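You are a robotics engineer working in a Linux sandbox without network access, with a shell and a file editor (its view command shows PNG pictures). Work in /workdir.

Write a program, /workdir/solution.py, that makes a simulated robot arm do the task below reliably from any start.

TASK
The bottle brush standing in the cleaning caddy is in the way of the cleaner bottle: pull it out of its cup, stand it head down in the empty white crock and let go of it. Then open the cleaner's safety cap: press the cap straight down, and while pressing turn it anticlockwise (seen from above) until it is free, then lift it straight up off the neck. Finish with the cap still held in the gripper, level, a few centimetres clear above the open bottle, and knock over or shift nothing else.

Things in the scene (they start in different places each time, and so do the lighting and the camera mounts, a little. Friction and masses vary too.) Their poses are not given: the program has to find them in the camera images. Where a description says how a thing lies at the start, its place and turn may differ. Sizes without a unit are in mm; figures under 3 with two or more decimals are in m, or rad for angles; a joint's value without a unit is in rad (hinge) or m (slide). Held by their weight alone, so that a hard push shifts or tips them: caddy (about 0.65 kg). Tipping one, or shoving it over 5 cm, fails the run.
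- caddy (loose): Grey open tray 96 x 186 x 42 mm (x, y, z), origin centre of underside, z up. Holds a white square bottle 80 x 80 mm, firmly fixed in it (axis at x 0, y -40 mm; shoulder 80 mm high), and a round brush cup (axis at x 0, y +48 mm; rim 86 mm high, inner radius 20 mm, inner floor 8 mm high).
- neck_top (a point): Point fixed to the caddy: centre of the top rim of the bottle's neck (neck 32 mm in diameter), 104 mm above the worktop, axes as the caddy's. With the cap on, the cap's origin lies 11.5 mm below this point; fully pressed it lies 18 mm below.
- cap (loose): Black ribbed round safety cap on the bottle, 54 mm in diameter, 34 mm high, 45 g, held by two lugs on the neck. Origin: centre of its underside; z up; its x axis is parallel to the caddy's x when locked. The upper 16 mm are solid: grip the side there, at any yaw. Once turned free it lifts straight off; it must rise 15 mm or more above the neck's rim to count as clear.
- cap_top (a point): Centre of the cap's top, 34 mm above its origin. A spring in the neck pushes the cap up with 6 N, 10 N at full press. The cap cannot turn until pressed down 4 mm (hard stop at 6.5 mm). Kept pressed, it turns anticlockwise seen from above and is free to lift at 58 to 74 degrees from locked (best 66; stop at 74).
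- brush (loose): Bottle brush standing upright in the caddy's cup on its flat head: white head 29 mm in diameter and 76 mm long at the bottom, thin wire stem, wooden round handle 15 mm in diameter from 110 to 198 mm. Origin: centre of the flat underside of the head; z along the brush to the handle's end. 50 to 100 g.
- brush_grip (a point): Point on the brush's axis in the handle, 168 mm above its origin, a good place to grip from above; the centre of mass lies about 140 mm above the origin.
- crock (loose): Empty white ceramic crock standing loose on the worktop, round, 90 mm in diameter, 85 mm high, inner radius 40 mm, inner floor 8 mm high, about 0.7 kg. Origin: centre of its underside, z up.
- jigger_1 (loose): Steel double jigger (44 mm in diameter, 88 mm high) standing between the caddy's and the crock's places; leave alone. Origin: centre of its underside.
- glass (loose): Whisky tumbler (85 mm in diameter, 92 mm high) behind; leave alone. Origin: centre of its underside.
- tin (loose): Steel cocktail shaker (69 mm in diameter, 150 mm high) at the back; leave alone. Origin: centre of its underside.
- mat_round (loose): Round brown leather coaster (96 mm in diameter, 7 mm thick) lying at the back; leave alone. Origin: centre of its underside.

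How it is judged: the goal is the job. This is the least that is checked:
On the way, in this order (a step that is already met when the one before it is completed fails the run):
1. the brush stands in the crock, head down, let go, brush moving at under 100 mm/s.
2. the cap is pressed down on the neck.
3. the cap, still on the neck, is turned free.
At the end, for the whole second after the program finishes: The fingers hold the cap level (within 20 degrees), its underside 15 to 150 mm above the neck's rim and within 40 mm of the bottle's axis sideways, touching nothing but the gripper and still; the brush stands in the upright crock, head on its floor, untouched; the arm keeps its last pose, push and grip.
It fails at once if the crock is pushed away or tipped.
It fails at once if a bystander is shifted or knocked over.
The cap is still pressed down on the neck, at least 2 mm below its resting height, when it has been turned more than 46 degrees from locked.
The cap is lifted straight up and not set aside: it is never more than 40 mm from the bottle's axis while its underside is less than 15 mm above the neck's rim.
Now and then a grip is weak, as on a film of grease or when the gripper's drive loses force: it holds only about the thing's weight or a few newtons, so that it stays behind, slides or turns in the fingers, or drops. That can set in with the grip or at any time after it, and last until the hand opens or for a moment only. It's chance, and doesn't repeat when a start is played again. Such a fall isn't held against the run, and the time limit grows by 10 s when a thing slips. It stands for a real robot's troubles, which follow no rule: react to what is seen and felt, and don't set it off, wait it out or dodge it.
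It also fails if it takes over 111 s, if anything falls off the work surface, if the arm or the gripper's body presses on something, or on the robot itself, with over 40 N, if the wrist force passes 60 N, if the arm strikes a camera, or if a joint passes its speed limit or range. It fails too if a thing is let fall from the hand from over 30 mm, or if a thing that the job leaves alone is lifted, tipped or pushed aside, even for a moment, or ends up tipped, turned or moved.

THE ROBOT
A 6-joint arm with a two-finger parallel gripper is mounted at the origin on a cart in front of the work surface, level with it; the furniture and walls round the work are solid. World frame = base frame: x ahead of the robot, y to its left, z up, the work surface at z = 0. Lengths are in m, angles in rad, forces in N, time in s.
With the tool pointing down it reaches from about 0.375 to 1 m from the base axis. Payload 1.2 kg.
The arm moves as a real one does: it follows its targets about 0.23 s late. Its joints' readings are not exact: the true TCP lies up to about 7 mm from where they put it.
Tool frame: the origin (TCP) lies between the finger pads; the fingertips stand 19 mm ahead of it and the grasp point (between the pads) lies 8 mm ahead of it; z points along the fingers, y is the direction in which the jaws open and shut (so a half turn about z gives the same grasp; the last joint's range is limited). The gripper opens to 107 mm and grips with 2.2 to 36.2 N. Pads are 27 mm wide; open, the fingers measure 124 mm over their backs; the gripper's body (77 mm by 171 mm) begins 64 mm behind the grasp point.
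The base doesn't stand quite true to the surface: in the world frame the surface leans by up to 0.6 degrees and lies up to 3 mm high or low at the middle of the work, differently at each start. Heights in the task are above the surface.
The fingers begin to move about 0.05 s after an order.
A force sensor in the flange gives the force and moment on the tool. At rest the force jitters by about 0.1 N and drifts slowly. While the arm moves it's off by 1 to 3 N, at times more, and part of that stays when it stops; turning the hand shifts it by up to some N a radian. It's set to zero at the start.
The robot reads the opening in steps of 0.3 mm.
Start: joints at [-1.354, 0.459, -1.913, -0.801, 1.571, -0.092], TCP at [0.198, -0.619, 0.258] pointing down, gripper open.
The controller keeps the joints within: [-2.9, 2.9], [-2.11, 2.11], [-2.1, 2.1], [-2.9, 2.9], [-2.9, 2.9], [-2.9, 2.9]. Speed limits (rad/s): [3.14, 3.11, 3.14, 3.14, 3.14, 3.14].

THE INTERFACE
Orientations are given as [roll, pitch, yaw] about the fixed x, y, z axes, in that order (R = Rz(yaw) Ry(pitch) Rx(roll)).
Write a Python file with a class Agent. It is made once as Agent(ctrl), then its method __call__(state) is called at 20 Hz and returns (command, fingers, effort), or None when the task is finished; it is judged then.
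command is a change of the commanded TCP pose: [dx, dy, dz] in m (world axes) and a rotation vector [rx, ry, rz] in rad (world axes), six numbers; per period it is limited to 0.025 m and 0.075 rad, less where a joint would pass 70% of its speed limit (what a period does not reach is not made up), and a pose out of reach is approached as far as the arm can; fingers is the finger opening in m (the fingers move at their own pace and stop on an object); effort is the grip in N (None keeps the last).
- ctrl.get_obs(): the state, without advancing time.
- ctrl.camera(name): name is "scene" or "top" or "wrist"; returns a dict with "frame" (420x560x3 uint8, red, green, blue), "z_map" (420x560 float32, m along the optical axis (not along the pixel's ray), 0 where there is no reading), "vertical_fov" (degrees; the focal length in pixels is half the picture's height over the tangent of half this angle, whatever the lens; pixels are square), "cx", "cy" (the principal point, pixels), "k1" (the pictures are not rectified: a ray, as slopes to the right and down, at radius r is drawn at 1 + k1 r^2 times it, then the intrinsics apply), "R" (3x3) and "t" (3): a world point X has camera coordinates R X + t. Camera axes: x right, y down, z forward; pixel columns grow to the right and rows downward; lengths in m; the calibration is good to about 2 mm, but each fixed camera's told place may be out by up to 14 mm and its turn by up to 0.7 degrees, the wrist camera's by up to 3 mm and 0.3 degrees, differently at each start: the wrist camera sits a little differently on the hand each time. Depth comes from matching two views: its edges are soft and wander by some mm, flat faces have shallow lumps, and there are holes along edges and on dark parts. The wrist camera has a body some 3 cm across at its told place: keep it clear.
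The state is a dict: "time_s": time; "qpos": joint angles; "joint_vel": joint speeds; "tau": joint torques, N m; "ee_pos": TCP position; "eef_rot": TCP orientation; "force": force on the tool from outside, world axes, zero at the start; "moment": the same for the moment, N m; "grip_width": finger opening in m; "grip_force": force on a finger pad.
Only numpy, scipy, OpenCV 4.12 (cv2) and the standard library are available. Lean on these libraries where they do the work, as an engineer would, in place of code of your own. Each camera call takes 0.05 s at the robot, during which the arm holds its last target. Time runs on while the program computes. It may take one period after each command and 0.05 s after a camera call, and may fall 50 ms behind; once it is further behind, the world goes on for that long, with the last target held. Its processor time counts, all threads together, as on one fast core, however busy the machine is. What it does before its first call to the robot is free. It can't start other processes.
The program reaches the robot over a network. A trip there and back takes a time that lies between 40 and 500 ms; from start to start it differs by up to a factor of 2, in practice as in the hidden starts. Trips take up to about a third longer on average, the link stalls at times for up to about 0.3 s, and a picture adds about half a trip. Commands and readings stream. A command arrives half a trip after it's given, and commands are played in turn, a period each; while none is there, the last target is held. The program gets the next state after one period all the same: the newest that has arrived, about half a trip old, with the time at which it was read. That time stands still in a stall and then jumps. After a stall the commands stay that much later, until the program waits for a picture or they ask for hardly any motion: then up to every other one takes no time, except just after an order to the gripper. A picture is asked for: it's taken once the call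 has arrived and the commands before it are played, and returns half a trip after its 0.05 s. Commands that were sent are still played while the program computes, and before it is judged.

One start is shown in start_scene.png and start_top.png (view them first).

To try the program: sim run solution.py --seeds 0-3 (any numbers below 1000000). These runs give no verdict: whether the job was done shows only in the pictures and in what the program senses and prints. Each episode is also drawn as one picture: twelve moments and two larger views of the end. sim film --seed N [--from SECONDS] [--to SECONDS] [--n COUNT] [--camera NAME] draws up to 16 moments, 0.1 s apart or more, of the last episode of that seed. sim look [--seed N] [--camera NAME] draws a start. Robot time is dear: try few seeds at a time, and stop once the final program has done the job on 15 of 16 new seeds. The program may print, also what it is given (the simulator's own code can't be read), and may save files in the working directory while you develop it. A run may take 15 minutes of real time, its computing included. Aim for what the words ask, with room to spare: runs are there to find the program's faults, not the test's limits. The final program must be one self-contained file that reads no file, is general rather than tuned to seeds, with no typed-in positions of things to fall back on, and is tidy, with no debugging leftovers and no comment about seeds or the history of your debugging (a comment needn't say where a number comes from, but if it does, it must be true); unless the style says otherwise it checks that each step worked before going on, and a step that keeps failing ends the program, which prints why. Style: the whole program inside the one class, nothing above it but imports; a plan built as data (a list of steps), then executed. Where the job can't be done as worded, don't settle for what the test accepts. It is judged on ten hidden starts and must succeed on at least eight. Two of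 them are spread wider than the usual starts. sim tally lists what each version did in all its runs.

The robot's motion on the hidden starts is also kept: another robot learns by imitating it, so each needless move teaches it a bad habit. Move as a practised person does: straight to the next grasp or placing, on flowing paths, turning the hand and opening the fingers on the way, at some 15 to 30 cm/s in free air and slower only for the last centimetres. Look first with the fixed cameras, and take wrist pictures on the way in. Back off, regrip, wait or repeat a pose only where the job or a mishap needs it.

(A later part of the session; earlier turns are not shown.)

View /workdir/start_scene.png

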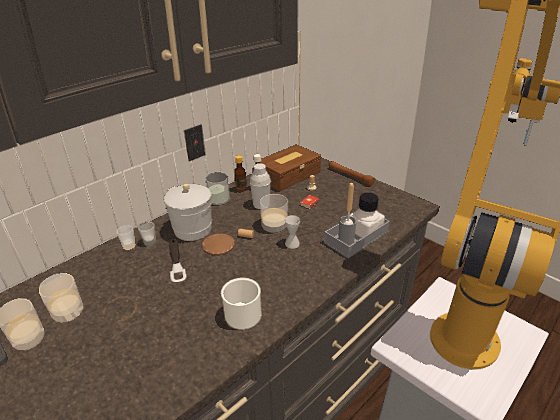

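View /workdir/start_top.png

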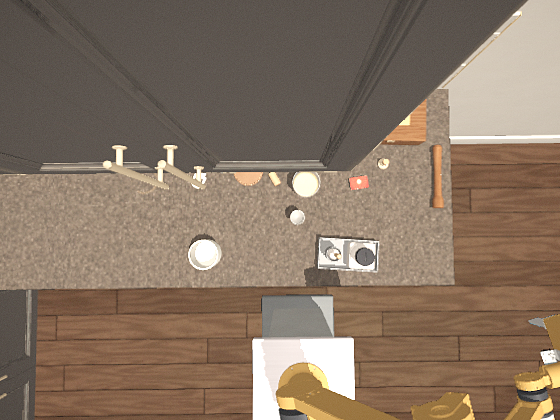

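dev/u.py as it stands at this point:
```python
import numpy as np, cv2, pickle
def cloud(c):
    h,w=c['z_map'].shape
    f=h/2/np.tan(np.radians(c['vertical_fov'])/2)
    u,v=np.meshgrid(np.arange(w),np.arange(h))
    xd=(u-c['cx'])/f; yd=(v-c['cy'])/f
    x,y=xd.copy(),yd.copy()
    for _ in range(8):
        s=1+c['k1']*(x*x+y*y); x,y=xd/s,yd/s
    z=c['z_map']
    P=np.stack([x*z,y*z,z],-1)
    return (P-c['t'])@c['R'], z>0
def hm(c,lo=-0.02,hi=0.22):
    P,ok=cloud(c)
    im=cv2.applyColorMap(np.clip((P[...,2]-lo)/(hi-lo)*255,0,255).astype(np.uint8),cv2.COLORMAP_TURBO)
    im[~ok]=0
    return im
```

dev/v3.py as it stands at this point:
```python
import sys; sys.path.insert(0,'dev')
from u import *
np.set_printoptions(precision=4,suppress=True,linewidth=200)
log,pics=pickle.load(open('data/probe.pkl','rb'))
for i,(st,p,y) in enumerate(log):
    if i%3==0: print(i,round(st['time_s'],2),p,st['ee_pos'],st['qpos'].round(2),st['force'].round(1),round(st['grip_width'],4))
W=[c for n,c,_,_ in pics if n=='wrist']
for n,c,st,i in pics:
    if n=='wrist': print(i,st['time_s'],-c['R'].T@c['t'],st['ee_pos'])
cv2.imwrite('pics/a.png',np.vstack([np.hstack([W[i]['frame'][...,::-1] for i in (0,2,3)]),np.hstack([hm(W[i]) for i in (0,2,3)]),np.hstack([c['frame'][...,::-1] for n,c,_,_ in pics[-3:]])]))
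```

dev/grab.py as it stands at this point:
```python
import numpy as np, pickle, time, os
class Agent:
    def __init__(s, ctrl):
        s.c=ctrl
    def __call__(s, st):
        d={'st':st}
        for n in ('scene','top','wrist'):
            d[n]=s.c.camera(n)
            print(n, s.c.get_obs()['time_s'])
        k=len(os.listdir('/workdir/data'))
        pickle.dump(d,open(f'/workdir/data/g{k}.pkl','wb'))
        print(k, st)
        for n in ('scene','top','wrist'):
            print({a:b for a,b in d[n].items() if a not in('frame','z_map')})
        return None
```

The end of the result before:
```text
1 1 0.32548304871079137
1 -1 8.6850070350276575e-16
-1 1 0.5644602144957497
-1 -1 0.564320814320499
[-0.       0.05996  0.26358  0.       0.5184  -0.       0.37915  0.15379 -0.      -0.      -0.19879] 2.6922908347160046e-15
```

```bash
cd /workdir; cat > dev/v4.py <<'E'
import sys; sys.path.insert(0,'dev')
from u import *
from scipy.spatial.transform import Rotation as Rot
log,pics=pickle.load(open('data/probe.pkl','rb'))
im=np.full((1000,1800,3),255,np.uint8); S=1200
for n,c,st,i in pics[2:]:
    if n=='wrist': continue
    P,ok=cloud(c); p=P[ok]; col=c['frame'][ok][:,::-1].copy()
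    if n=='top': col[:,0]=255
    R=Rot.from_euler('z',st['qpos'][0]).as_matrix()
    p=(p-st['ee_pos'])@R
    m=(p[:,0]>-.5)&(p[:,0]<.2)&(abs(p[:,1])<.2)&(p[:,2]>-.04)&(p[:,2]<.7)
    for a,cc in zip(p[m],col[m]):
        cv2.circle(im,(int(650+a[0]*S),int(900-a[2]*S)),1,cc.tolist(),-1)
        cv2.circle(im,(int(1550+a[0]*S),int(500-a[1]*S)),1,cc.tolist(),-1)
for k in range(-12,16):
    v=k*.05
    if k<5:
      for x0 in (650,1550): cv2.line(im,(int(x0+v*S),0),(int(x0+v*S),999),(200,220,200)); cv2.putText(im,f'{v:.2f}',(int(x0+v*S),990),0,.4,(0,0,255))
    cv2.line(im,(0,int(900-v*S)),(890,int(900-v*S)),(200,220,200)); cv2.putText(im,f'{v:.2f}',(0,int(900-v*S)),0,.4,(0,0,255))
    cv2.line(im,(930,int(500-v*S)),(1800,int(500-v*S)),(200,220,200)); cv2.putText(im,f'{v:.2f}',(900,int(500-v*S)),0,.4,(0,0,255))
cv2.imwrite('pics/a.png',im)
E
python3 dev/v4.py; sim film --seed 0 --from 10 --to 12 --n 1 --camera scene
```

View /workdir/pics/a.png

```text
picture: /workdir/pics/part_0_0.png
```

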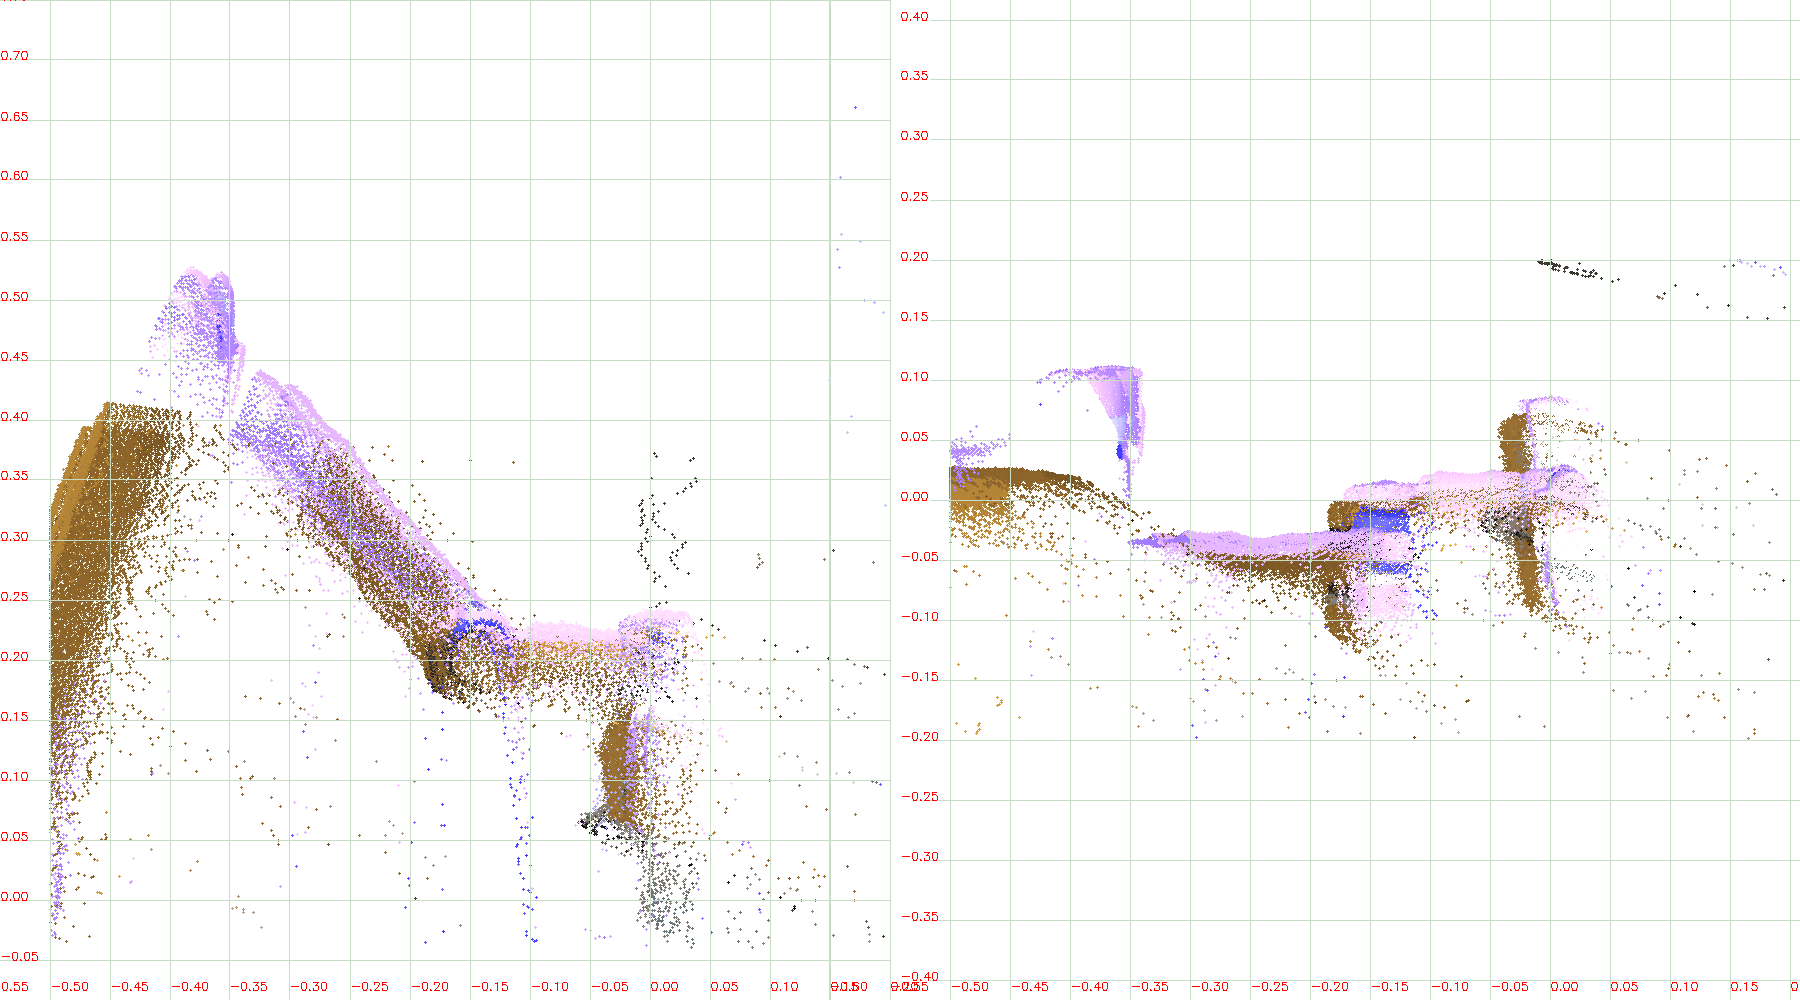

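```bash
cd /workdir; cat > dev/v5.py <<'E'
import sys; sys.path.insert(0,'dev')
from u import *
from scipy.spatial.transform import Rotation as Rot
np.set_printoptions(precision=1,suppress=True,linewidth=200)
ims=[]
for k in range(6):
    d=pickle.load(open(f'data/g{k}.pkl','rb')); c=d['wrist']; st=d['st']
    P,ok=cloud(c); R=Rot.from_euler('xyz',st['eef_rot']).as_matrix(); T=(P-st['ee_pos'])@R
    f=c['frame'].astype(float)
    blue=(f[...,2]>1.15*f[...,0]+4)
    out=[]
    for sl in (slice(0,280),slice(280,560)):
        m=np.zeros_like(blue); m[:,sl]=blue[:,sl]; m[:200]=0
        v,u=np.nonzero(m); mm=cv2.erode(m.astype(np.uint8),np.ones((7,7)))>0
        out+= [np.array([u.mean(),v.mean(),m.sum()]),T[mm&ok].mean(0)*1000]
    body=T[385:415,200:360][ok[385:415,200:360]].mean(0)*1000
    print(k,*out,body)
    im=c['frame'][220:380,100:460,::-1].copy(); ims.append(im)
cv2.imwrite('pics/a.png',cv2.resize(np.vstack([np.hstack(ims[:2]),np.hstack(ims[2:4]),np.hstack(ims[4:])]),None,fx=2.4,fy=2.4,interpolation=cv2.INTER_CUBIC))
E
python3 dev/v5.py
```

View /workdir/pics/a.png

```text
0 [ 147.9  295.4 3011. ] [  0.1 -52.4 -13.4] [ 403.9  293.9 2735. ] [  0.9  54.6 -13.7] [ 20.3   2.6 -87.3]
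1 [ 141.8  295.4 2840. ] [ -1.5 -55.2 -13.1] [ 396.5  294.  2208. ] [ -1.6  51.7 -13. ] [ 20.6   2.6 -87.7]
2 [ 148.6  291.  2695. ] [  1.6 -53.   -9.9] [ 400.8  290.1 2172. ] [  5.9  54.8 -19.3] [ 19.2   2.7 -86.3]
3 [ 145.2  291.7 3053. ] [  2.  -53.2 -13.7] [ 402.9  290.9 2684. ] [  2.2  54.1 -13.6] [ 21.9   2.6 -88.9]
4 [ 150.9  282.  2015. ] [nan nan nan] [ 400.9  281.8 2129. ] [ 7.5 54.4 -8.5] [ 24.    2.6 -90.9]
5 [ 150.8  283.7 2477. ] [  0.1 -53.3   1.9] [ 398.3  283.4 2228. ] [ 3.1 53.8  2.2] [ 22.3   2.6 -89.3]
/workdir/dev/v5.py:15: RuntimeWarning: Mean of empty slice.
  out+= [np.array([u.mean(),v.mean(),m.sum()]),T[mm&ok].mean(0)*1000]
numpy/_core/_methods.py:136: RuntimeWarning: invalid value encountered in divide
  ret = um.true_divide(
```

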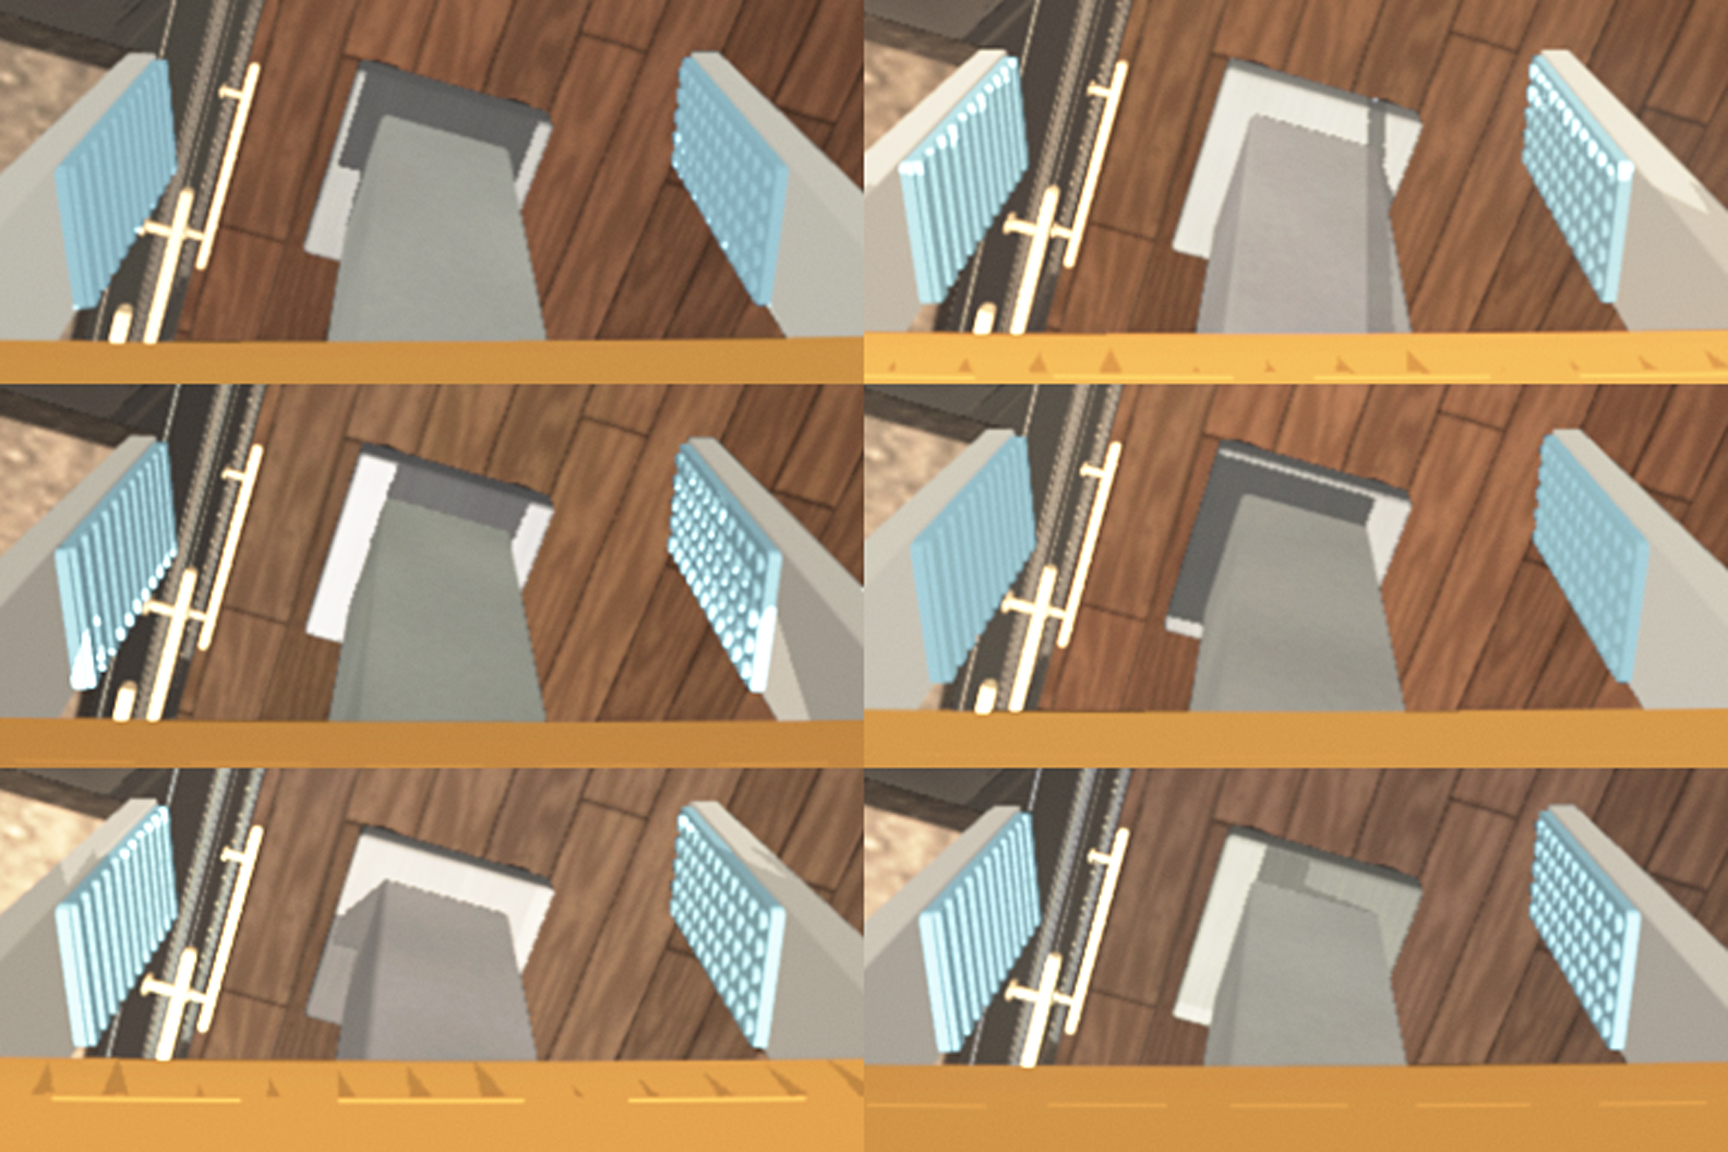

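```bash
cd /workdir; cat > solution.py <<'E'
import cv2
import numpy as np
from scipy.optimize import least_squares
from scipy.spatial import cKDTree
from scipy.spatial.transform import Rotation


class Agent:
    """Moves the brush to the crock, then presses, turns and lifts the safety cap.

    A hand pose is [x, y, z, heading, lean]: the grasp point, the direction of the camera's
    side of the hand, and how far the hand leans that way. The jaws always close level.
    The elbow's limit keeps an upright hand too far out, so the hand works leaning.
    """

    DT = 0.05
    FAST, NEAR, SLOW = 0.28, 0.12, 0.04
    TURN_RATE = 1.0
    GRASP_AHEAD = 0.008

    # Arm lengths, fitted to joint and TCP readings.
    SHOULDER_Z, SIDE_OFFSET, UPPER_ARM, FOREARM, WRIST_LINK, FLANGE_TO_TCP = (
        0.2636, 0.06, 0.5184, 0.3792, 0.1538, 0.1988)
    ELBOW_LIMIT = 2.1
    # Spheres round the hand and its camera: x, y, z in the tool frame, and radius.
    HAND_SPHERES = np.array(
        [[0, y, z, 0.04] for y in (-0.055, 0, 0.055) for z in (-0.088, -0.125)]
        + [[0.072, 0, -0.138, 0.022], [0, 0, -0.2, 0.045]])
    MARGIN = 0.03

    FLOOR_Z = 0.008
    BRUSH_GRIP, BRUSH_LENGTH, HANDLE_START, HANDLE_RADIUS = 0.168, 0.198, 0.110, 0.0075
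    CAP_TOP, CAP_HEIGHT, CAP_RADIUS, CAP_GRIP_DEPTH = 0.1265, 0.034, 0.027, 0.006
    CUP_TO_CAP = 0.088
    CROCK_HEIGHT, CROCK_RADIUS = 0.085, 0.0425
    CARRY_Z = 0.145
    FREE_ANGLE = np.radians(66)

    def __init__(self, ctrl):
        self.ctrl = ctrl
        self.state = None
        self.pose = None
        self.opening, self.effort = 0.107, 20.0
        self.plan = [
            self.survey, self.reach_brush, self.grip_brush, self.pull_brush, self.carry_brush,
            self.stand_brush, self.leave_brush, self.reach_cap, self.grip_cap, self.press_cap,
            self.turn_cap, self.lift_cap]
        self.commands = self.execute()

    def __call__(self, state):
        self.state = state
        return next(self.commands, None)

    def execute(self):
        self.pose = self.measured_pose()
        for step in self.plan:
            self.note(step.__name__)
            yield from step()

    def note(self, *a):
        pass

    # ---- steps ----

    def survey(self):
        top, scene = self.picture("top"), self.picture("scene")
        self.find_things(top)
        self.map_obstacles(scene)
        self.choose_brush_stance()
        self.note(self.brush, self.cap, self.crock, self.pick_stance, self.place_stance)
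        yield from ()

    def reach_brush(self):
        grip = np.r_[self.brush + [0, 0, self.BRUSH_GRIP], self.pick_stance]
        self.opening = 0.07
        yield from self.glide(self.route(self.pose, self.hover(grip, 0.07)))
        view = self.picture("wrist")
        found = self.find_handle(view, self.brush)
        self.note(found - self.brush, self.surface_height(view, found))
        shift = np.r_[(found - self.brush)[:2], 0]
        self.brush, self.cap, self.crock = self.brush + shift, self.cap + shift, self.crock + shift
        self.brush[2] = self.surface_height(view, found) + self.FLOOR_Z
        grip[:3] = self.brush + [0, 0, self.BRUSH_GRIP]
        self.opening = 0.045
        yield from self.glide([self.hover(grip, 0.035), grip], self.NEAR)

    def grip_brush(self):
        self.opening, self.effort = 0.0, 30.0
        yield from self.hold(0.8)
        self.note(self.state["grip_width"], self.measured_pose() - self.pose)

    def pull_brush(self):
        yield from self.glide([self.raised(self.pose, self.CARRY_Z - self.FLOOR_Z)], 0.2)
        self.picture("wrist")

    def carry_brush(self):
        above = np.r_[self.crock + [0, 0, 0.125 + self.BRUSH_GRIP], self.place_stance]
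        yield from self.glide(self.route(self.pose, above, carrying=True))
        view = self.picture("wrist")
        found = self.find_crock(view)
        self.note(found - self.crock)
        self.crock = found

    def stand_brush(self):
        down = np.r_[self.crock + [0, 0, self.FLOOR_Z + self.BRUSH_GRIP], self.place_stance]
        yield from self.glide([self.raised(down, 0.09), self.raised(down, 0.012), self.raised(down, -0.002)],
                              [self.NEAR, 0.2, 0.02])
        yield from self.hold(0.6)

    def leave_brush(self):
        self.opening = 0.08
        yield from self.hold(0.2)
        yield from self.glide([self.hover(self.pose, 0.07)], 0.2)
        self.picture("wrist")

    def reach_cap(self):
        self.choose_cap_stance()
        grip = np.r_[self.cap - [0, 0, self.CAP_GRIP_DEPTH], self.cap_stance]
        self.opening = 0.09
        yield from self.glide(self.route(self.pose, self.hover(grip, 0.05)))
        view = self.picture("wrist")
        found = self.find_cap(view)
        self.note(self.cap_stance, found - self.cap, self.surface_height(view, found))
        self.cap = found
        grip[:3] = self.cap - [0, 0, self.CAP_GRIP_DEPTH]
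        self.opening = 0.075
        yield from self.glide([self.hover(grip, 0.025), grip], 0.08)
        yield from self.hold(0.3)
        self.picture("wrist")

    def grip_cap(self):
        self.opening, self.effort = 0.0, 36.0
        yield from self.hold(0.9)

    def press_cap(self):
        f0 = self.state["force"][2]
        for _ in range(70):
            if self.state["force"][2] - f0 > 13:
                break
            yield self.command(self.raised(self.pose, -0.0002))
        yield from self.hold(0.7)

    def turn_cap(self):
        yield from self.glide([self.pose + [0, 0, 0, self.FREE_ANGLE, 0]], turn_rate=0.7)
        yield from self.hold(0.6)

    def lift_cap(self):
        yield from self.glide([self.raised(self.pose, 0.02), self.raised(self.pose, 0.06)], [0.03, 0.1])
        yield from self.hold(0.3)
        self.picture("wrist")

    # ---- motion ----

    @staticmethod
    def rotation(poses):
        poses = np.asarray(poses)
        angles = np.stack([np.full_like(poses[..., 3], np.pi), poses[..., 4], poses[..., 3]], -1)
        return Rotation.from_euler("xyz", angles)

    @staticmethod
    def raised(pose, height):
        return pose + [0, 0, height, 0, 0]

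    @staticmethod
    def hover(pose, height):
        """The pose backed off from a grasp: up, and a little to the side the hand leans to."""
        back = 0.5 * height * np.sin(pose[4])
        return pose + [back * np.cos(pose[3]), back * np.sin(pose[3]), height, 0, 0]

    def measured_pose(self):
        angles = self.state["eef_rot"]
        point = self.state["ee_pos"] + Rotation.from_euler("xyz", angles).apply([0, 0, self.GRASP_AHEAD])
        return np.r_[point, angles[2], angles[1]]

    def command(self, pose):
        old, new = self.rotation(self.pose), self.rotation(pose)
        ahead = [0, 0, self.GRASP_AHEAD]
        shift = pose[:3] - self.pose[:3] - new.apply(ahead) + old.apply(ahead)
        self.pose = np.array(pose)
        return np.r_[shift, (new * old.inv()).as_rotvec()], self.opening, self.effort

    def hold(self, seconds):
        for _ in range(round(seconds / self.DT)):
            yield self.command(self.pose)

    def trajectory(self, waypoints, speeds=FAST, turn_rate=TURN_RATE):
        """One pose per period through the waypoints, with the corners and both ends eased."""
        points = np.vstack([self.pose, waypoints])
        legs = np.diff(points, axis=0)
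        spans = np.maximum(np.linalg.norm(legs[:, :3], axis=1) / speeds,
                           np.linalg.norm(legs[:, 3:], axis=1) / turn_rate)
        times = np.r_[0, np.cumsum(spans + 1e-6)]
        window = np.hanning(10)[1:-1]
        ticks = np.arange(2 - len(window), np.ceil(times[-1] / self.DT) + len(window)) * self.DT
        return np.column_stack([np.convolve(np.interp(ticks, times, column), window / window.sum(), "valid")
                                for column in points.T])

    def glide(self, waypoints, speeds=FAST, turn_rate=TURN_RATE):
        for pose in self.trajectory(waypoints, speeds, turn_rate):
            yield self.command(pose)

    # ---- reach and clearance ----

    def shortfall(self, poses):
        """How far (m) each pose is from keeping its margins to the elbow's limit and the obstacles."""
        flat = poses.reshape(-1, 5)
        axes = self.rotation(flat).as_matrix()
        tcp = flat[:, :3] - self.GRASP_AHEAD * axes[:, :, 2]
        flange = tcp - self.FLANGE_TO_TCP * axes[:, :, 2]
        swing = np.arctan2(flange[:, 1], flange[:, 0]) - np.arcsin(
            self.SIDE_OFFSET / np.hypot(flange[:, 0], flange[:, 1]))
        out = np.column_stack([np.cos(swing), np.sin(swing), 0 * swing])
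        side = np.cross([0, 0, 1], out)
        link = np.cross(axes[:, :, 2], side)
        wrist = flange - self.WRIST_LINK * link / np.linalg.norm(link, axis=1, keepdims=True)
        far, high = (wrist * out).sum(1), wrist[:, 2] - self.SHOULDER_Z
        span = np.hypot(far, high)
        upper, fore = self.UPPER_ARM, self.FOREARM
        folded = np.sqrt(upper**2 + fore**2 + 2 * upper * fore * np.cos(self.ELBOW_LIMIT))
        slope = np.arccos(np.clip((span**2 + fore**2 - upper**2) / (2 * span * fore), -1, 1)) - np.arctan2(high, far)
        to_elbow = np.outer(np.sin(slope), [0, 0, 1]) - np.cos(slope)[:, None] * out
        arm = np.stack([(wrist + flange) / 2, wrist, wrist - 0.075 * side,
                        wrist - 0.045 * side + 0.07 * to_elbow, wrist - 0.045 * side + 0.15 * to_elbow], 1)
        hand = tcp[:, None] + np.einsum("nij,kj->nki", axes, self.HAND_SPHERES[:, :3])
        radii = np.r_[0.032, [0.04] * 4, self.HAND_SPHERES[:, 3]]
        gaps = self.obstacles.query(np.concatenate([arm, hand], 1), distance_upper_bound=0.08)[0] - radii
        lack = np.maximum(self.MARGIN - gaps.min(1), 0) + 3 * np.maximum(folded + 0.02 - span, 0)
        return lack.reshape(poses.shape[:-1])

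    def arcs(self, start, end):
        """Candidate paths between two poses, and what each costs over the straight one."""
        along = np.linspace(0, 1, 13)[1:, None]
        line = start + along * (end - start)
        outward = line[:, :2] / np.linalg.norm(line[:, :2], axis=1, keepdims=True)
        swell = 4 * along * (1 - along)
        bulges = [(out, lean) for out in (0, -0.03, 0.03, 0.06, 0.1) for lean in (0, 0.2)]
        paths = np.array([line + swell * np.c_[out * outward, np.zeros((12, 2)), np.full(12, lean)]
                          for out, lean in bulges])
        return paths, np.array([abs(out) + 0.2 * lean for out, lean in bulges])

    def route(self, start, end, carrying=False):
        paths, costs = self.arcs(start, end)
        if carrying:
            paths, costs = paths[::2], costs[::2]
        lack = self.shortfall(paths).max(1)
        best = np.argmin(costs + 30 * lack)
        self.note("route", best, lack[best])
        return paths[best]

    def stances(self, point, offsets):
        """Headings and leans for working at a point, and their costs; offsets span the work done there."""
        turns, leans = np.meshgrid(np.radians(np.arange(-60, 61, 15)), np.radians(np.arange(15, 61, 5)))
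        stances = np.stack([np.arctan2(point[1], point[0]) + turns, leans], -1)
        poses = np.concatenate([np.broadcast_to(point, turns.shape + (3,)), stances], -1)
        lack = self.shortfall(poses[:, :, None] + np.array(offsets)).max(-1)
        return stances, 50 * lack + 0.5 * leans + 0.1 * abs(turns)

    def choose_brush_stance(self):
        grip = [0, 0, self.BRUSH_GRIP]
        lifts = [[0, 0, z, 0, 0] for z in (0, 0.07, 0.135)]
        picks, pick_costs = self.stances(self.brush + grip, lifts)
        places, place_costs = self.stances(self.crock + grip, lifts)
        lean = np.argmin(pick_costs.min(1) + place_costs.min(1))
        self.pick_stance = picks[lean, pick_costs[lean].argmin()]
        self.place_stance = places[lean, place_costs[lean].argmin()]
        self.costs = pick_costs[lean].min(), place_costs[lean].min()

    def choose_cap_stance(self):
        half = self.FREE_ANGLE / 2
        sweep = [[0, 0, -0.012, turn, 0] for turn in (-half, 0, half)] + [[0, 0, 0.05, half, 0]]
        stances, costs = self.stances(self.cap, sweep)
        self.cap_stance = stances.reshape(-1, 2)[costs.argmin()] - [half, 0]
        self.costs = costs.min()

    # ---- seeing ----

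    def picture(self, name):
        """A camera's picture, with each pixel's world point and whether its depth is sound."""
        view = dict(self.ctrl.camera(name))
        self.state = self.ctrl.get_obs()
        depth = view["z_map"]
        rows, columns = depth.shape
        focal = rows / 2 / np.tan(np.radians(view["vertical_fov"]) / 2)
        drawn_x = (np.arange(columns, dtype=np.float32)[None] - np.float32(view["cx"])) / np.float32(focal)
        drawn_y = (np.arange(rows, dtype=np.float32)[:, None] - np.float32(view["cy"])) / np.float32(focal)
        drawn_r2, scale = drawn_x**2 + drawn_y**2, 1
        for _ in range(5):
            scale = 1 + np.float32(view["k1"]) * drawn_r2 / scale**2
        local = np.dstack([drawn_x / scale * depth, drawn_y / scale * depth, depth])
        view["points"] = (local - view["t"]) @ view["R"]
        view["eye"], view["focal"] = -view["t"] @ view["R"], focal
        patch = np.ones((3, 3), np.uint8)
        spread = cv2.dilate(depth, patch) - cv2.erode(np.where(depth > 0, depth, np.float32(9)), patch)
        view["sound"] = (depth > 0) & (spread < 0.025 * depth)
        return view

    @staticmethod
    def fit_surface(points):
        """The worktop as z = a x + b y + c."""
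        points = points[abs(points[:, 2]) < 0.04]
        points = points[::max(1, len(points) // 3000)]
        terms = np.c_[points[:, :2], np.ones(len(points))]
        plane = np.array([0, 0, np.median(points[:, 2])])
        for band in (0.015, 0.008, 0.004):
            near = abs(terms @ plane - points[:, 2]) < band
            plane = np.linalg.lstsq(terms[near], points[near, 2], rcond=None)[0]
        return plane

    def surface_height(self, view, point):
        points = view["points"][view["sound"]]
        plane = self.fit_surface(points[np.linalg.norm(points[:, :2] - point[:2], axis=1) < 0.2])
        return plane @ [point[0], point[1], 1]

    def levelled(self, view):
        """A fixed camera's points in the work area, with heights taken from the worktop."""
        points = view["points"]
        inside = (view["z_map"] > 0) & (points[..., 0] > 0.3) & (points[..., 0] < 0.9) & (abs(points[..., 1]) < 0.55)
        points = points[inside]
        a, b, c = self.fit_surface(points)
        points[:, 2] -= a * points[:, 0] + b * points[:, 1] + c
        return points, inside

    def find_things(self, top):
        """Finds the caddy and the crock by matching their shapes to a height map."""
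        points, inside = self.levelled(top)
        low = (points[:, 2] > -0.03) & (points[:, 2] < 0.22)
        points, grey = points[low], top["frame"][inside][low].mean(1)
        cell, corner, shape = 0.005, np.array([0.2, -0.65]), (140, 260)
        points, grey = points[points[:, 0] < 0.8], grey[points[:, 0] < 0.8]
        index = np.ravel_multi_index(np.rint((points[:, :2] - corner) / cell).astype(int).T, shape)
        count = np.bincount(index, minlength=np.prod(shape))
        seen = (count > 0).reshape(shape).astype(np.float32)
        height, light = ((np.bincount(index, values, np.prod(shape)) / np.maximum(count, 1))
                         .reshape(shape).astype(np.float32) for values in (points[:, 2], grey))

        def mean(image, kernel):
            kernel = (kernel / kernel.sum()).astype(np.float32)
            return cv2.filter2D(image, -1, kernel) / np.maximum(cv2.filter2D(seen, -1, kernel), 0.5)

        radius = np.hypot(*np.mgrid[-15:16, -15:16]) * cell

        def ring(image, inner, outer):
            return mean(image, (radius >= inner) & (radius < outer))

        cap_misfit = (abs(ring(height, 0, 0.018) - self.CAP_TOP) + abs(ring(height, 0.03, 0.04) - 0.08)
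                      + abs(ring(height, 0.055, 0.07) - 0.02)
                      + 0.0003 * (ring(light, 0, 0.02) - ring(light, 0.03, 0.04)))
        cap = np.array(np.unravel_index(cap_misfit.argmin(), shape))
        angles = np.radians(np.arange(0, 360, 3))
        cups = cap + np.c_[np.cos(angles), np.sin(angles)] * self.CUP_TO_CAP / cell
        cells = tuple(np.clip(np.rint(cups).astype(int), 0, np.array(shape) - 1).T)
        tray = ring(light, 0.025, 0.045)
        cup_score = (ring(np.minimum(height, 0.09), 0, 0.022) + 0.0003 * tray)[cells]
        crock_score = (ring(height, 0.035, 0.048) - ring(height, 0, 0.025) - ring(height, 0.058, 0.075)
                       + 0.0003 * (ring(light, 0, 0.045) - ring(light, 0.052, 0.07)))
        crock = np.array(np.unravel_index(crock_score.argmax(), shape))
        self.cap = np.r_[corner + cap * cell, self.CAP_TOP]
        self.brush = np.r_[corner + cups[cup_score.argmax()] * cell, self.FLOOR_Z]
        self.crock = np.r_[corner + crock * cell, 0]
        self.scores = cap_misfit.min(), cup_score.max(), crock_score.max()
        self.maps = cap_misfit, crock_score, height

    def map_obstacles(self, scene):
        points, inside = self.levelled(scene)
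        points = points[scene["sound"][inside] & (points[:, 2] > 0.03) & (points[:, 2] < 0.75) & (points[:, 0] > 0.34)]
        points = points[(np.linalg.norm(points[:, :2] - self.brush[:2], axis=1) > 0.06) | (points[:, 2] < 0.09)]
        codes, counts = np.unique(np.ravel_multi_index(np.rint(points / 0.012 + [0, 50, 0]).astype(int).T, (100,) * 3),
                                  return_counts=True)
        points = (np.column_stack(np.unravel_index(codes[counts > 2], (100,) * 3)) - [0, 50, 0]) * 0.012
        # The wall cabinet's underside is hidden from the camera: it runs back from the lower front edge.
        overhead = points[(points[:, 2] > 0.35) & (points[:, 0] < 0.75)]
        edge = overhead[overhead[:, 2] < np.percentile(overhead[:, 2], 8)]
        self.obstacles = cKDTree(np.vstack([points] + [edge + [depth, 0, 0] for depth in np.arange(0.02, 0.2, 0.02)]))

    def near(self, view, centre, radius, low, high):
        points = view["points"]
        return (view["sound"] & (np.hypot(points[..., 0] - centre[0], points[..., 1] - centre[1]) < radius)
                & (points[..., 2] > low) & (points[..., 2] < high))

    def find_handle(self, view, guess):
        points = view["points"][self.near(view, guess, 0.05, 0.14, 0.195)]
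        face = np.median(points[:, :2], axis=0)
        away = (face - view["eye"][:2]) / np.linalg.norm(face - view["eye"][:2])
        return np.r_[face + 0.85 * self.HANDLE_RADIUS * away, guess[2]]

    def find_crock(self, view):
        points = view["points"][self.near(view, self.crock, 0.075, 0.025, 0.09)][::5, :2]
        fit = least_squares(lambda c: np.linalg.norm(points - c, axis=1) - self.CROCK_RADIUS, self.crock[:2],
                            loss="cauchy", f_scale=0.004)
        return np.r_[fit.x, self.surface_height(view, self.crock)]

    def find_cap(self, view):
        points = view["points"][self.near(view, self.cap, 0.055, 0.1, 0.14)][::3]

        def misfit(top):
            return np.maximum(np.linalg.norm(points[:, :2] - top[:2], axis=1) - self.CAP_RADIUS, points[:, 2] - top[2])

        return least_squares(misfit, np.r_[points[:, :2].mean(0), self.CAP_TOP], loss="cauchy", f_scale=0.002).x
E
cat > dev/tail.py <<'E'

import pickle, os, time
_Base = Agent
class Agent(_Base):
    def __init__(s, ctrl):
        super().__init__(ctrl); s.log=[]; s.pics=[]; s.step=''
        np.set_printoptions(precision=4,suppress=True,linewidth=200)
        s.tag=None
    def note(s,*a):
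        if isinstance(a[0],str) and len(a)==1: s.step=a[0]
        print(f"{s.state['time_s']:.2f}",*a)
    def picture(s,name):
        v=super().picture(name)
        if s.tag is None: s.tag='%04d'%(int(abs(v['t'].sum())*1e6)%10000); print('tag',s.tag)
        pickle.dump((name,{k:v[k] for k in ('frame','z_map','vertical_fov','cx','cy','k1','R','t')},s.state,s.pose.copy(),s.step,
           {k:np.copy(getattr(s,k)) for k in ('brush','cap','crock') if hasattr(s,k)}),open(f'/workdir/data/p{s.tag}_{len(s.pics):02d}.pkl','wb'))
        s.pics.append(name)
        return v
    def __call__(s,st):
        r=super().__call__(st)
        s.log.append((st,s.pose.copy(),s.step,s.opening))
        if s.tag:
            with open(f'/workdir/data/l{s.tag}.pkl','wb' if len(s.log)==1 else 'ab') as f: pickle.dump(s.log[-1],f)
        return r
E
cat > dev/off.py <<'E'
import sys,time,pickle,numpy as np,cv2,glob
sys.path.insert(0,'/workdir')
from solution import Agent
np.set_printoptions(precision=3,suppress=True,linewidth=200)
class C:
    def __init__(s,d): s.d=d
    def camera(s,n): return s.d[n]
    def get_obs(s): return s.d['st']
def loadlog(tag):
    L=[]
    with open(f'/workdir/data/l{tag}.pkl','rb') as f:
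        while True:
            try: L.append(pickle.load(f))
            except EOFError: return L
E
cat > dev/t1.py <<'E'
from off import *
for k in range(6):
    d=pickle.load(open(f'/workdir/data/g{k}.pkl','rb')); a=Agent(C(d)); a.state=d['st']; a.pose=a.measured_pose()
    t=time.process_time(); top,sc=a.picture('top'),a.picture('scene'); t1=time.process_time()
    a.find_things(top); t2=time.process_time(); a.map_obstacles(sc); t3=time.process_time(); a.choose_brush_stance(); t4=time.process_time()
    print(k,a.brush,a.cap,a.crock,np.array(a.scores),np.diff([t,t1,t2,t3,t4]),a.obstacles.n)
    print('   ',np.degrees(a.pick_stance),np.degrees(a.place_stance),np.array(a.costs))
    a.note=lambda *x:print('      ',*x)
    g=np.r_[a.brush+[0,0,.168],a.pick_stance]; a.route(a.pose,a.hover(g,.07))
    p=np.r_[a.crock+[0,0,.293],a.place_stance]; a.route(a.raised(g,.137),p,True)
    a.choose_cap_stance(); print('   ',np.degrees(a.cap_stance),a.costs)
    a.route(a.hover(a.raised(p,-.117),.07),a.hover(np.r_[a.cap,a.cap_stance],.045))
E
python3 dev/t1.py
```

```text
0 [ 0.482 -0.199  0.008] [ 0.43  -0.27   0.127] [0.525 0.25  0.   ] [-0.032  0.142  0.063] [0.079 0.106 0.015 0.011] 2162
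    [-22.426  35.   ] [85.463 35.   ] [0.305 0.41 ]
       route 0 0.0
       route 1 0.04721524872417346
    [-65.125  35.   ] 0.30543261909900765
       route 0 0.0
1 [0.416 0.171 0.008] [0.46  0.095 0.127] [ 0.53 -0.24  0.  ] [-0.027  0.129  0.063] [0.058 0.102 0.014 0.011] 2802
    [22.37 40.  ] [-24.362  40.   ] [0.349 0.349]
       route 9 0.0
       route 1 0.017780108542037633
    [-6.331 55.   ] 0.5061454830783556
       route 0 0.0
2 [0.54  0.293 0.008] [0.535 0.205 0.127] [ 0.415 -0.17   0.   ] [-0.015  0.128  0.062] [0.027 0.106 0.018 0.012] 2092
    [88.492 45.   ] [-22.276  45.   ] [0.497 0.393]
       route 9 0.0
       route 1 0.014700922539802382
    [-12.034  20.   ] 0.17453292519943295
       route 0 0.0
3 [0.49  0.333 0.008] [0.495 0.245 0.127] [ 0.505 -0.19   0.   ] [-0.003  0.135  0.06 ] [0.018 0.101 0.014 0.009] 1972
    [49.169 20.   ] [-20.618  20.   ] [0.201 0.175]
       route 9 0.056626440168252246
       route 1 0.020284947464862944
    [-6.667 25.   ] 0.2181661564992912
       route 0 0.0
4 [0.532 0.194 0.008] [0.505 0.11  0.127] [ 0.425 -0.305  0.   ] [-0.006  0.134  0.064] [0.044 0.099 0.014 0.01 ] 2735
    [79.999 35.   ] [-35.665  35.   ] [0.566 0.305]
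       route 9 0.0
       route 1 0.007047986663077432
    [-20.712  35.   ] 0.30543261909900765
       route 0 0.0
5 [ 0.444 -0.134  0.008] [ 0.4   -0.21   0.127] [0.395 0.21  0.   ] [-0.012  0.143  0.049] [0.029 0.126 0.014 0.012] 3097
    [-16.769  40.   ] [27.997 40.   ] [0.349 0.349]
       route 0 0.0
       route 1 0.0012288789955633844
    [-60.699  50.   ] 0.47658948770270454
       route 0 0.0
```

```bash
cd /workdir; python3 - <<'E'
s=open('solution.py').read()
a=s.index("    def arcs("); b=s.index("    def stances(")
s=s[:a]+'''    @staticmethod
    def arc(start, end, bends):
        """A path between two poses, bent off the straight line by two sine waves each in
        distance from the base, heading and (where six bends are given) lean."""
        along = np.linspace(0, 1, 17)[1:, None]
        path = start + along * (end - start)
        swell = np.sin(np.pi * along * [1, 2]) @ np.reshape(bends, (-1, 2)).T
        middle = (start[:2] + end[:2]) / 2
        path[:, :2] += 0.1 * swell[:, :1] * middle / np.linalg.norm(middle)
        path[:, 3:2 + swell.shape[1]] += 0.5 * swell[:, 1:]
        return path

    def least_bent(self, poses_for, guesses):
        """The smallest parameters for which the poses keep their margins."""
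        def misfit(parameters):
            return np.r_[parameters, 150 * self.shortfall(poses_for(parameters))]

        guess = min(guesses, key=lambda parameters: np.sum(misfit(parameters)**2))
        best = least_squares(misfit, guess, diff_step=1e-3, ftol=0.01, max_nfev=15).x
        self.note("bent", best, self.shortfall(poses_for(best)).max())
        return best

    def route(self, start, end, carrying=False):
        """A free path; the empty hand arches a little, and a carried thing keeps its lean."""
        arch = np.outer(np.sin(np.linspace(0, np.pi, 17)[1:]), [0, 0, 0 if carrying else 0.02, 0, 0])
        guesses = [np.array([out, 0, 0, 0, lean, 0][:4 if carrying else 6], float) + 0.01
                   for out in (-0.5, 0, 0.5, 1, 1.5) for lean in (0, 0.6)]
        bends = self.least_bent(lambda bends: self.arc(start, end, bends) + arch, guesses)
        return self.arc(start, end, bends) + arch

'''+s[b:]
a=s.index("    def choose_brush_stance("); b=s.index("    def choose_cap_stance(")
s=s[:a]+'''    def choose_brush_stance(self):
        """One lean, and a heading at either end, that suit the pick, the carry and the placing."""
        grip = [0, 0, self.BRUSH_GRIP]
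        lifts = np.outer([0, 0.06, self.CARRY_Z - self.FLOOR_Z], [0, 0, 1, 0, 0])
        ends = np.array([self.brush + grip, self.crock + grip])
        outward = np.arctan2(ends[:, 1], ends[:, 0])

        def grips(parameters):
            return np.c_[ends, outward + parameters[:2], np.full(2, 0.5 + 0.3 * parameters[2])]

        def poses_for(parameters):
            pick, place = grips(parameters)[:, None] + lifts
            return np.vstack([pick, place, self.arc(pick[-1], place[-1], parameters[3:])])

        (picks, pick_costs), (places, place_costs) = (self.stances(end, lifts) for end in ends)
        guesses = [np.r_[picks[row, pick_costs[row].argmin(), 0] - outward[0],
                         places[row, place_costs[row].argmin(), 0] - outward[1],
                         (picks[row, 0, 1] - 0.5) / 0.3, out, 0, 0, 0] + 0.01
                   for row in range(len(picks)) for out in (-0.5, 0)]
        self.pick_stance, self.place_stance = grips(self.least_bent(poses_for, guesses))[:, 3:]

'''+s[b:]
s=s.replace("0.168, 0.198","0.160, 0.198").replace("self.hover(grip, 0.07)","self.hover(grip, 0.078)").replace("self.hover(self.pose, 0.07)","self.hover(self.pose, 0.078)")
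open('solution.py','w').write(s)
E
cat > dev/t1.py <<'E'
from off import *
for k in range(6):
    d=pickle.load(open(f'/workdir/data/g{k}.pkl','rb')); a=Agent(C(d)); a.state=d['st']; a.pose=a.measured_pose()
    top,sc=a.picture('top'),a.picture('scene')
    a.find_things(top); a.map_obstacles(sc)
    print(k,a.brush,a.cap,a.crock)
    T=[time.process_time()]
    def note(*x): T.append(time.process_time()); print('      ',*x,'t',round(T[-1]-T[-2],3))
    a.note=note
    a.choose_brush_stance()
    print('   ',np.degrees(a.pick_stance),np.degrees(a.place_stance))
    g=np.r_[a.brush+[0,0,.16],a.pick_stance]; a.route(a.pose,a.hover(g,.078))
    p=np.r_[a.crock+[0,0,.285],a.place_stance]; a.route(a.raised(g,.137),p,True)
    a.choose_cap_stance(); print('   ',np.degrees(a.cap_stance),a.costs)
    a.route(a.hover(a.raised(p,-.117),.078),a.hover(np.r_[a.cap,a.cap_stance],.045))
E
python3 dev/t1.py
```

```text
0 [ 0.482 -0.199  0.008] [ 0.43  -0.27   0.127] [0.525 0.25  0.   ]
       bent [-0.071  1.081  0.028 -0.624 -0.212  0.001 -0.315] 0.0007959653179819282 t 0.27
    [-26.519  29.133] [87.373 29.133]
       bent [0. 0. 0. 0. 0. 0.] 0.0 t 0.038
       bent [-0.624 -0.183 -0.102 -0.357] 0.0006169034158181735 t 0.076
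    [-65.125  35.   ] 0.30543261909900765
       bent [0. 0. 0. 0. 0. 0.] 0.0 t 0.05
1 [0.416 0.171 0.008] [0.46  0.095 0.127] [ 0.53 -0.24  0.  ]
       bent [-0.034 -0.054  0.594 -0.449  0.116 -0.041  0.032] 0.0 t 0.185
    [20.406 38.865] [-27.441  38.865]
       bent [0.436 0.009 0.009 0.009 0.522 0.009] 0.0 t 0.062
       bent [-0.387  0.126 -0.023 -0.002] 0.00022421690734129862 t 0.072
    [-6.331 55.   ] 0.5061454830783556
       bent [-0.001  0.001  0.     0.001 -0.001  0.001] 9.270833339139473e-07 t 0.069
2 [0.54  0.293 0.008] [0.535 0.205 0.127] [ 0.415 -0.17   0.   ]
       bent [ 1.052 -0.002  0.626 -0.444  0.055  0.076  0.113] 0.00032178184226731854 t 0.094
    [88.76  39.404] [-22.378  39.404]
       bent [0.448 0.009 0.009 0.009 0.536 0.009] 0.0 t 0.065
       bent [-0.425 -0.007  0.015  0.015] 0.00028800472207808625 t 0.058
    [-12.034  20.   ] 0.17453292519943295
       bent [0. 0. 0. 0. 0. 0.] 0.0 t 0.032
3 [0.49  0.333 0.008] [0.495 0.245 0.127] [ 0.505 -0.19   0.   ]
       bent [ 0.465  0.012 -0.259 -0.5    0.093  0.023  0.488] 0.0004128963125766827 t 0.13
    [60.802 24.199] [-19.903  24.199]
       bent [ 0.572  0.021 -0.104 -0.005  0.728  0.007] 0.0006674267959905222 t 0.066
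       bent [-0.476  0.06  -0.146  0.487] 0.0005665633257531111 t 0.064
    [-6.667 25.   ] 0.2181661564992912
       bent [0. 0. 0. 0. 0. 0.] 0.0 t 0.032
4 [0.532 0.194 0.008] [0.505 0.11  0.127] [ 0.425 -0.305  0.   ]
       bent [ 1.061  0.017  0.285 -0.294 -0.048  0.023  0.043] 0.0004606964977759975 t 0.111
    [80.794 33.554] [-34.698  33.554]
       bent [0.426 0.008 0.008 0.008 0.509 0.008] 0.00013063292865650444 t 0.067
       bent [-0.257 -0.045  0.025  0.036] 0.00029261141469622 t 0.071
    [-20.712  35.   ] 0.30543261909900765
       bent [0. 0. 0. 0. 0. 0.] 0.0 t 0.033
5 [ 0.444 -0.134  0.008] [ 0.4   -0.21   0.127] [0.395 0.21  0.   ]
       bent [-0.03  -0.027  0.639 -0.126 -0.057 -0.009 -0.016] 0.00014390673601444304 t 0.191
    [-18.467  39.638] [26.442 39.638]
       bent [0. 0. 0. 0. 0. 0.] 0.0 t 0.024
       bent [-0.053 -0.081 -0.012 -0.02 ] 3.301011091358386e-05 t 0.073
    [-60.699  50.   ] 0.47658948770270454
       bent [0. 0. 0. 0. 0. 0.] 0.0 t 0.051
```

```bash
cd /workdir; cat > dev/go.sh <<'E'
#!/bin/bash
cd /workdir; cat solution.py dev/tail.py $2 > dev/devrun.py; sim run dev/devrun.py --seeds $1
E
chmod +x dev/go.sh; dev/go.sh 0-1
```

```text
seed 0: ran (26.6 s, 0.09 s of it while the program computed)
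  peaks (forces smoothed over 0.04 s; joint_speed as a share of its limit): {'wrist_N': 25.79, 'joint_speed': 0.18}
  printed:
    0.00 survey
    tag 5817
    0.42 bent [ 0.0297  1.0499  0.1443 -0.6889 -0.1683  0.0495 -0.313 ] 0.0006467054696453756
    0.42 [ 0.4817 -0.1988  0.008 ] [ 0.43   -0.27    0.1265] [0.525 0.25  0.   ] [-0.3617  0.5433] [1.4943 0.5433]
    0.42 reach_brush
    0.42 bent [0. 0. 0. 0. 0. 0.] 0.0
    2.95 [-0.0073  0.0041  0.    ] 0.007517456921908001
    3.96 grip_brush
    4.76 0.014168 [ 0.001  -0.0009  0.0019 -0.0002 -0.0047]
    4.76 pull_brush
    6.06 carry_brush
    6.06 bent [-0.5713 -0.2096  0.0764 -0.1836] 0.00019977632069549667
    8.66 [-0.0019 -0.0084  0.0121]
    8.66 stand_brush
    10.86 leave_brush
    12.10 reach_cap
    12.10 bent [0. 0. 0. 0. 0. 0.] 0.0
    15.36 [-1.1374  0.6981] [ 0.0045 -0.0046  0.0064] 0.006868837627746213
    16.85 grip_cap
    17.75 press_cap
    20.65 turn_cap
    23.25 lift_cap
seed 1: ran (27.16 s, 0.07 s of it while the program computed)
  peaks (forces smoothed over 0.04 s; joint_speed as a share of its limit): {'wrist_N': 31.7, 'joint_speed': 0.21}
  printed:
    0.00 survey
    tag 6899
    0.57 bent [-0.0354 -0.0481  0.5449 -0.4034  0.1188 -0.0342  0.0353] 0.00013712596837772706
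    0.57 [0.416  0.1762 0.008 ] [0.46   0.1    0.1265] [ 0.525 -0.24   0.   ] [0.3653 0.6635] [-0.4768  0.6635]
    0.57 reach_brush
    0.57 bent [0.4533 0.0087 0.0089 0.0089 0.5422 0.0086] 0.00012195713834967092
    4.38 [ 0.0128 -0.02    0.    ] 0.005893803179485173
    5.43 grip_brush
    6.23 0.014168 [ 0.0011 -0.0001  0.0019 -0.     -0.0043]
    6.23 pull_brush
    7.62 carry_brush
    7.62 bent [-0.5093  0.1136 -0.0012  0.0049] 0.00026758247910602107
    9.91 [0.0035 0.0128 0.0054]
    9.91 stand_brush
    12.21 leave_brush
    13.55 reach_cap
    13.55 bent [0. 0. 0. 0. 0. 0.] 0.0
    15.54 [-0.4083  0.7854] [0.0007 0.0005 0.0051] 0.005087971133100345
    17.18 grip_cap
    18.07 press_cap
    21.07 turn_cap
    23.68 lift_cap
seed 0 drawn, picture: /workdir/pics/film_10_0.png
seed 1 drawn, picture: /workdir/pics/film_10_1.png
2 run
```

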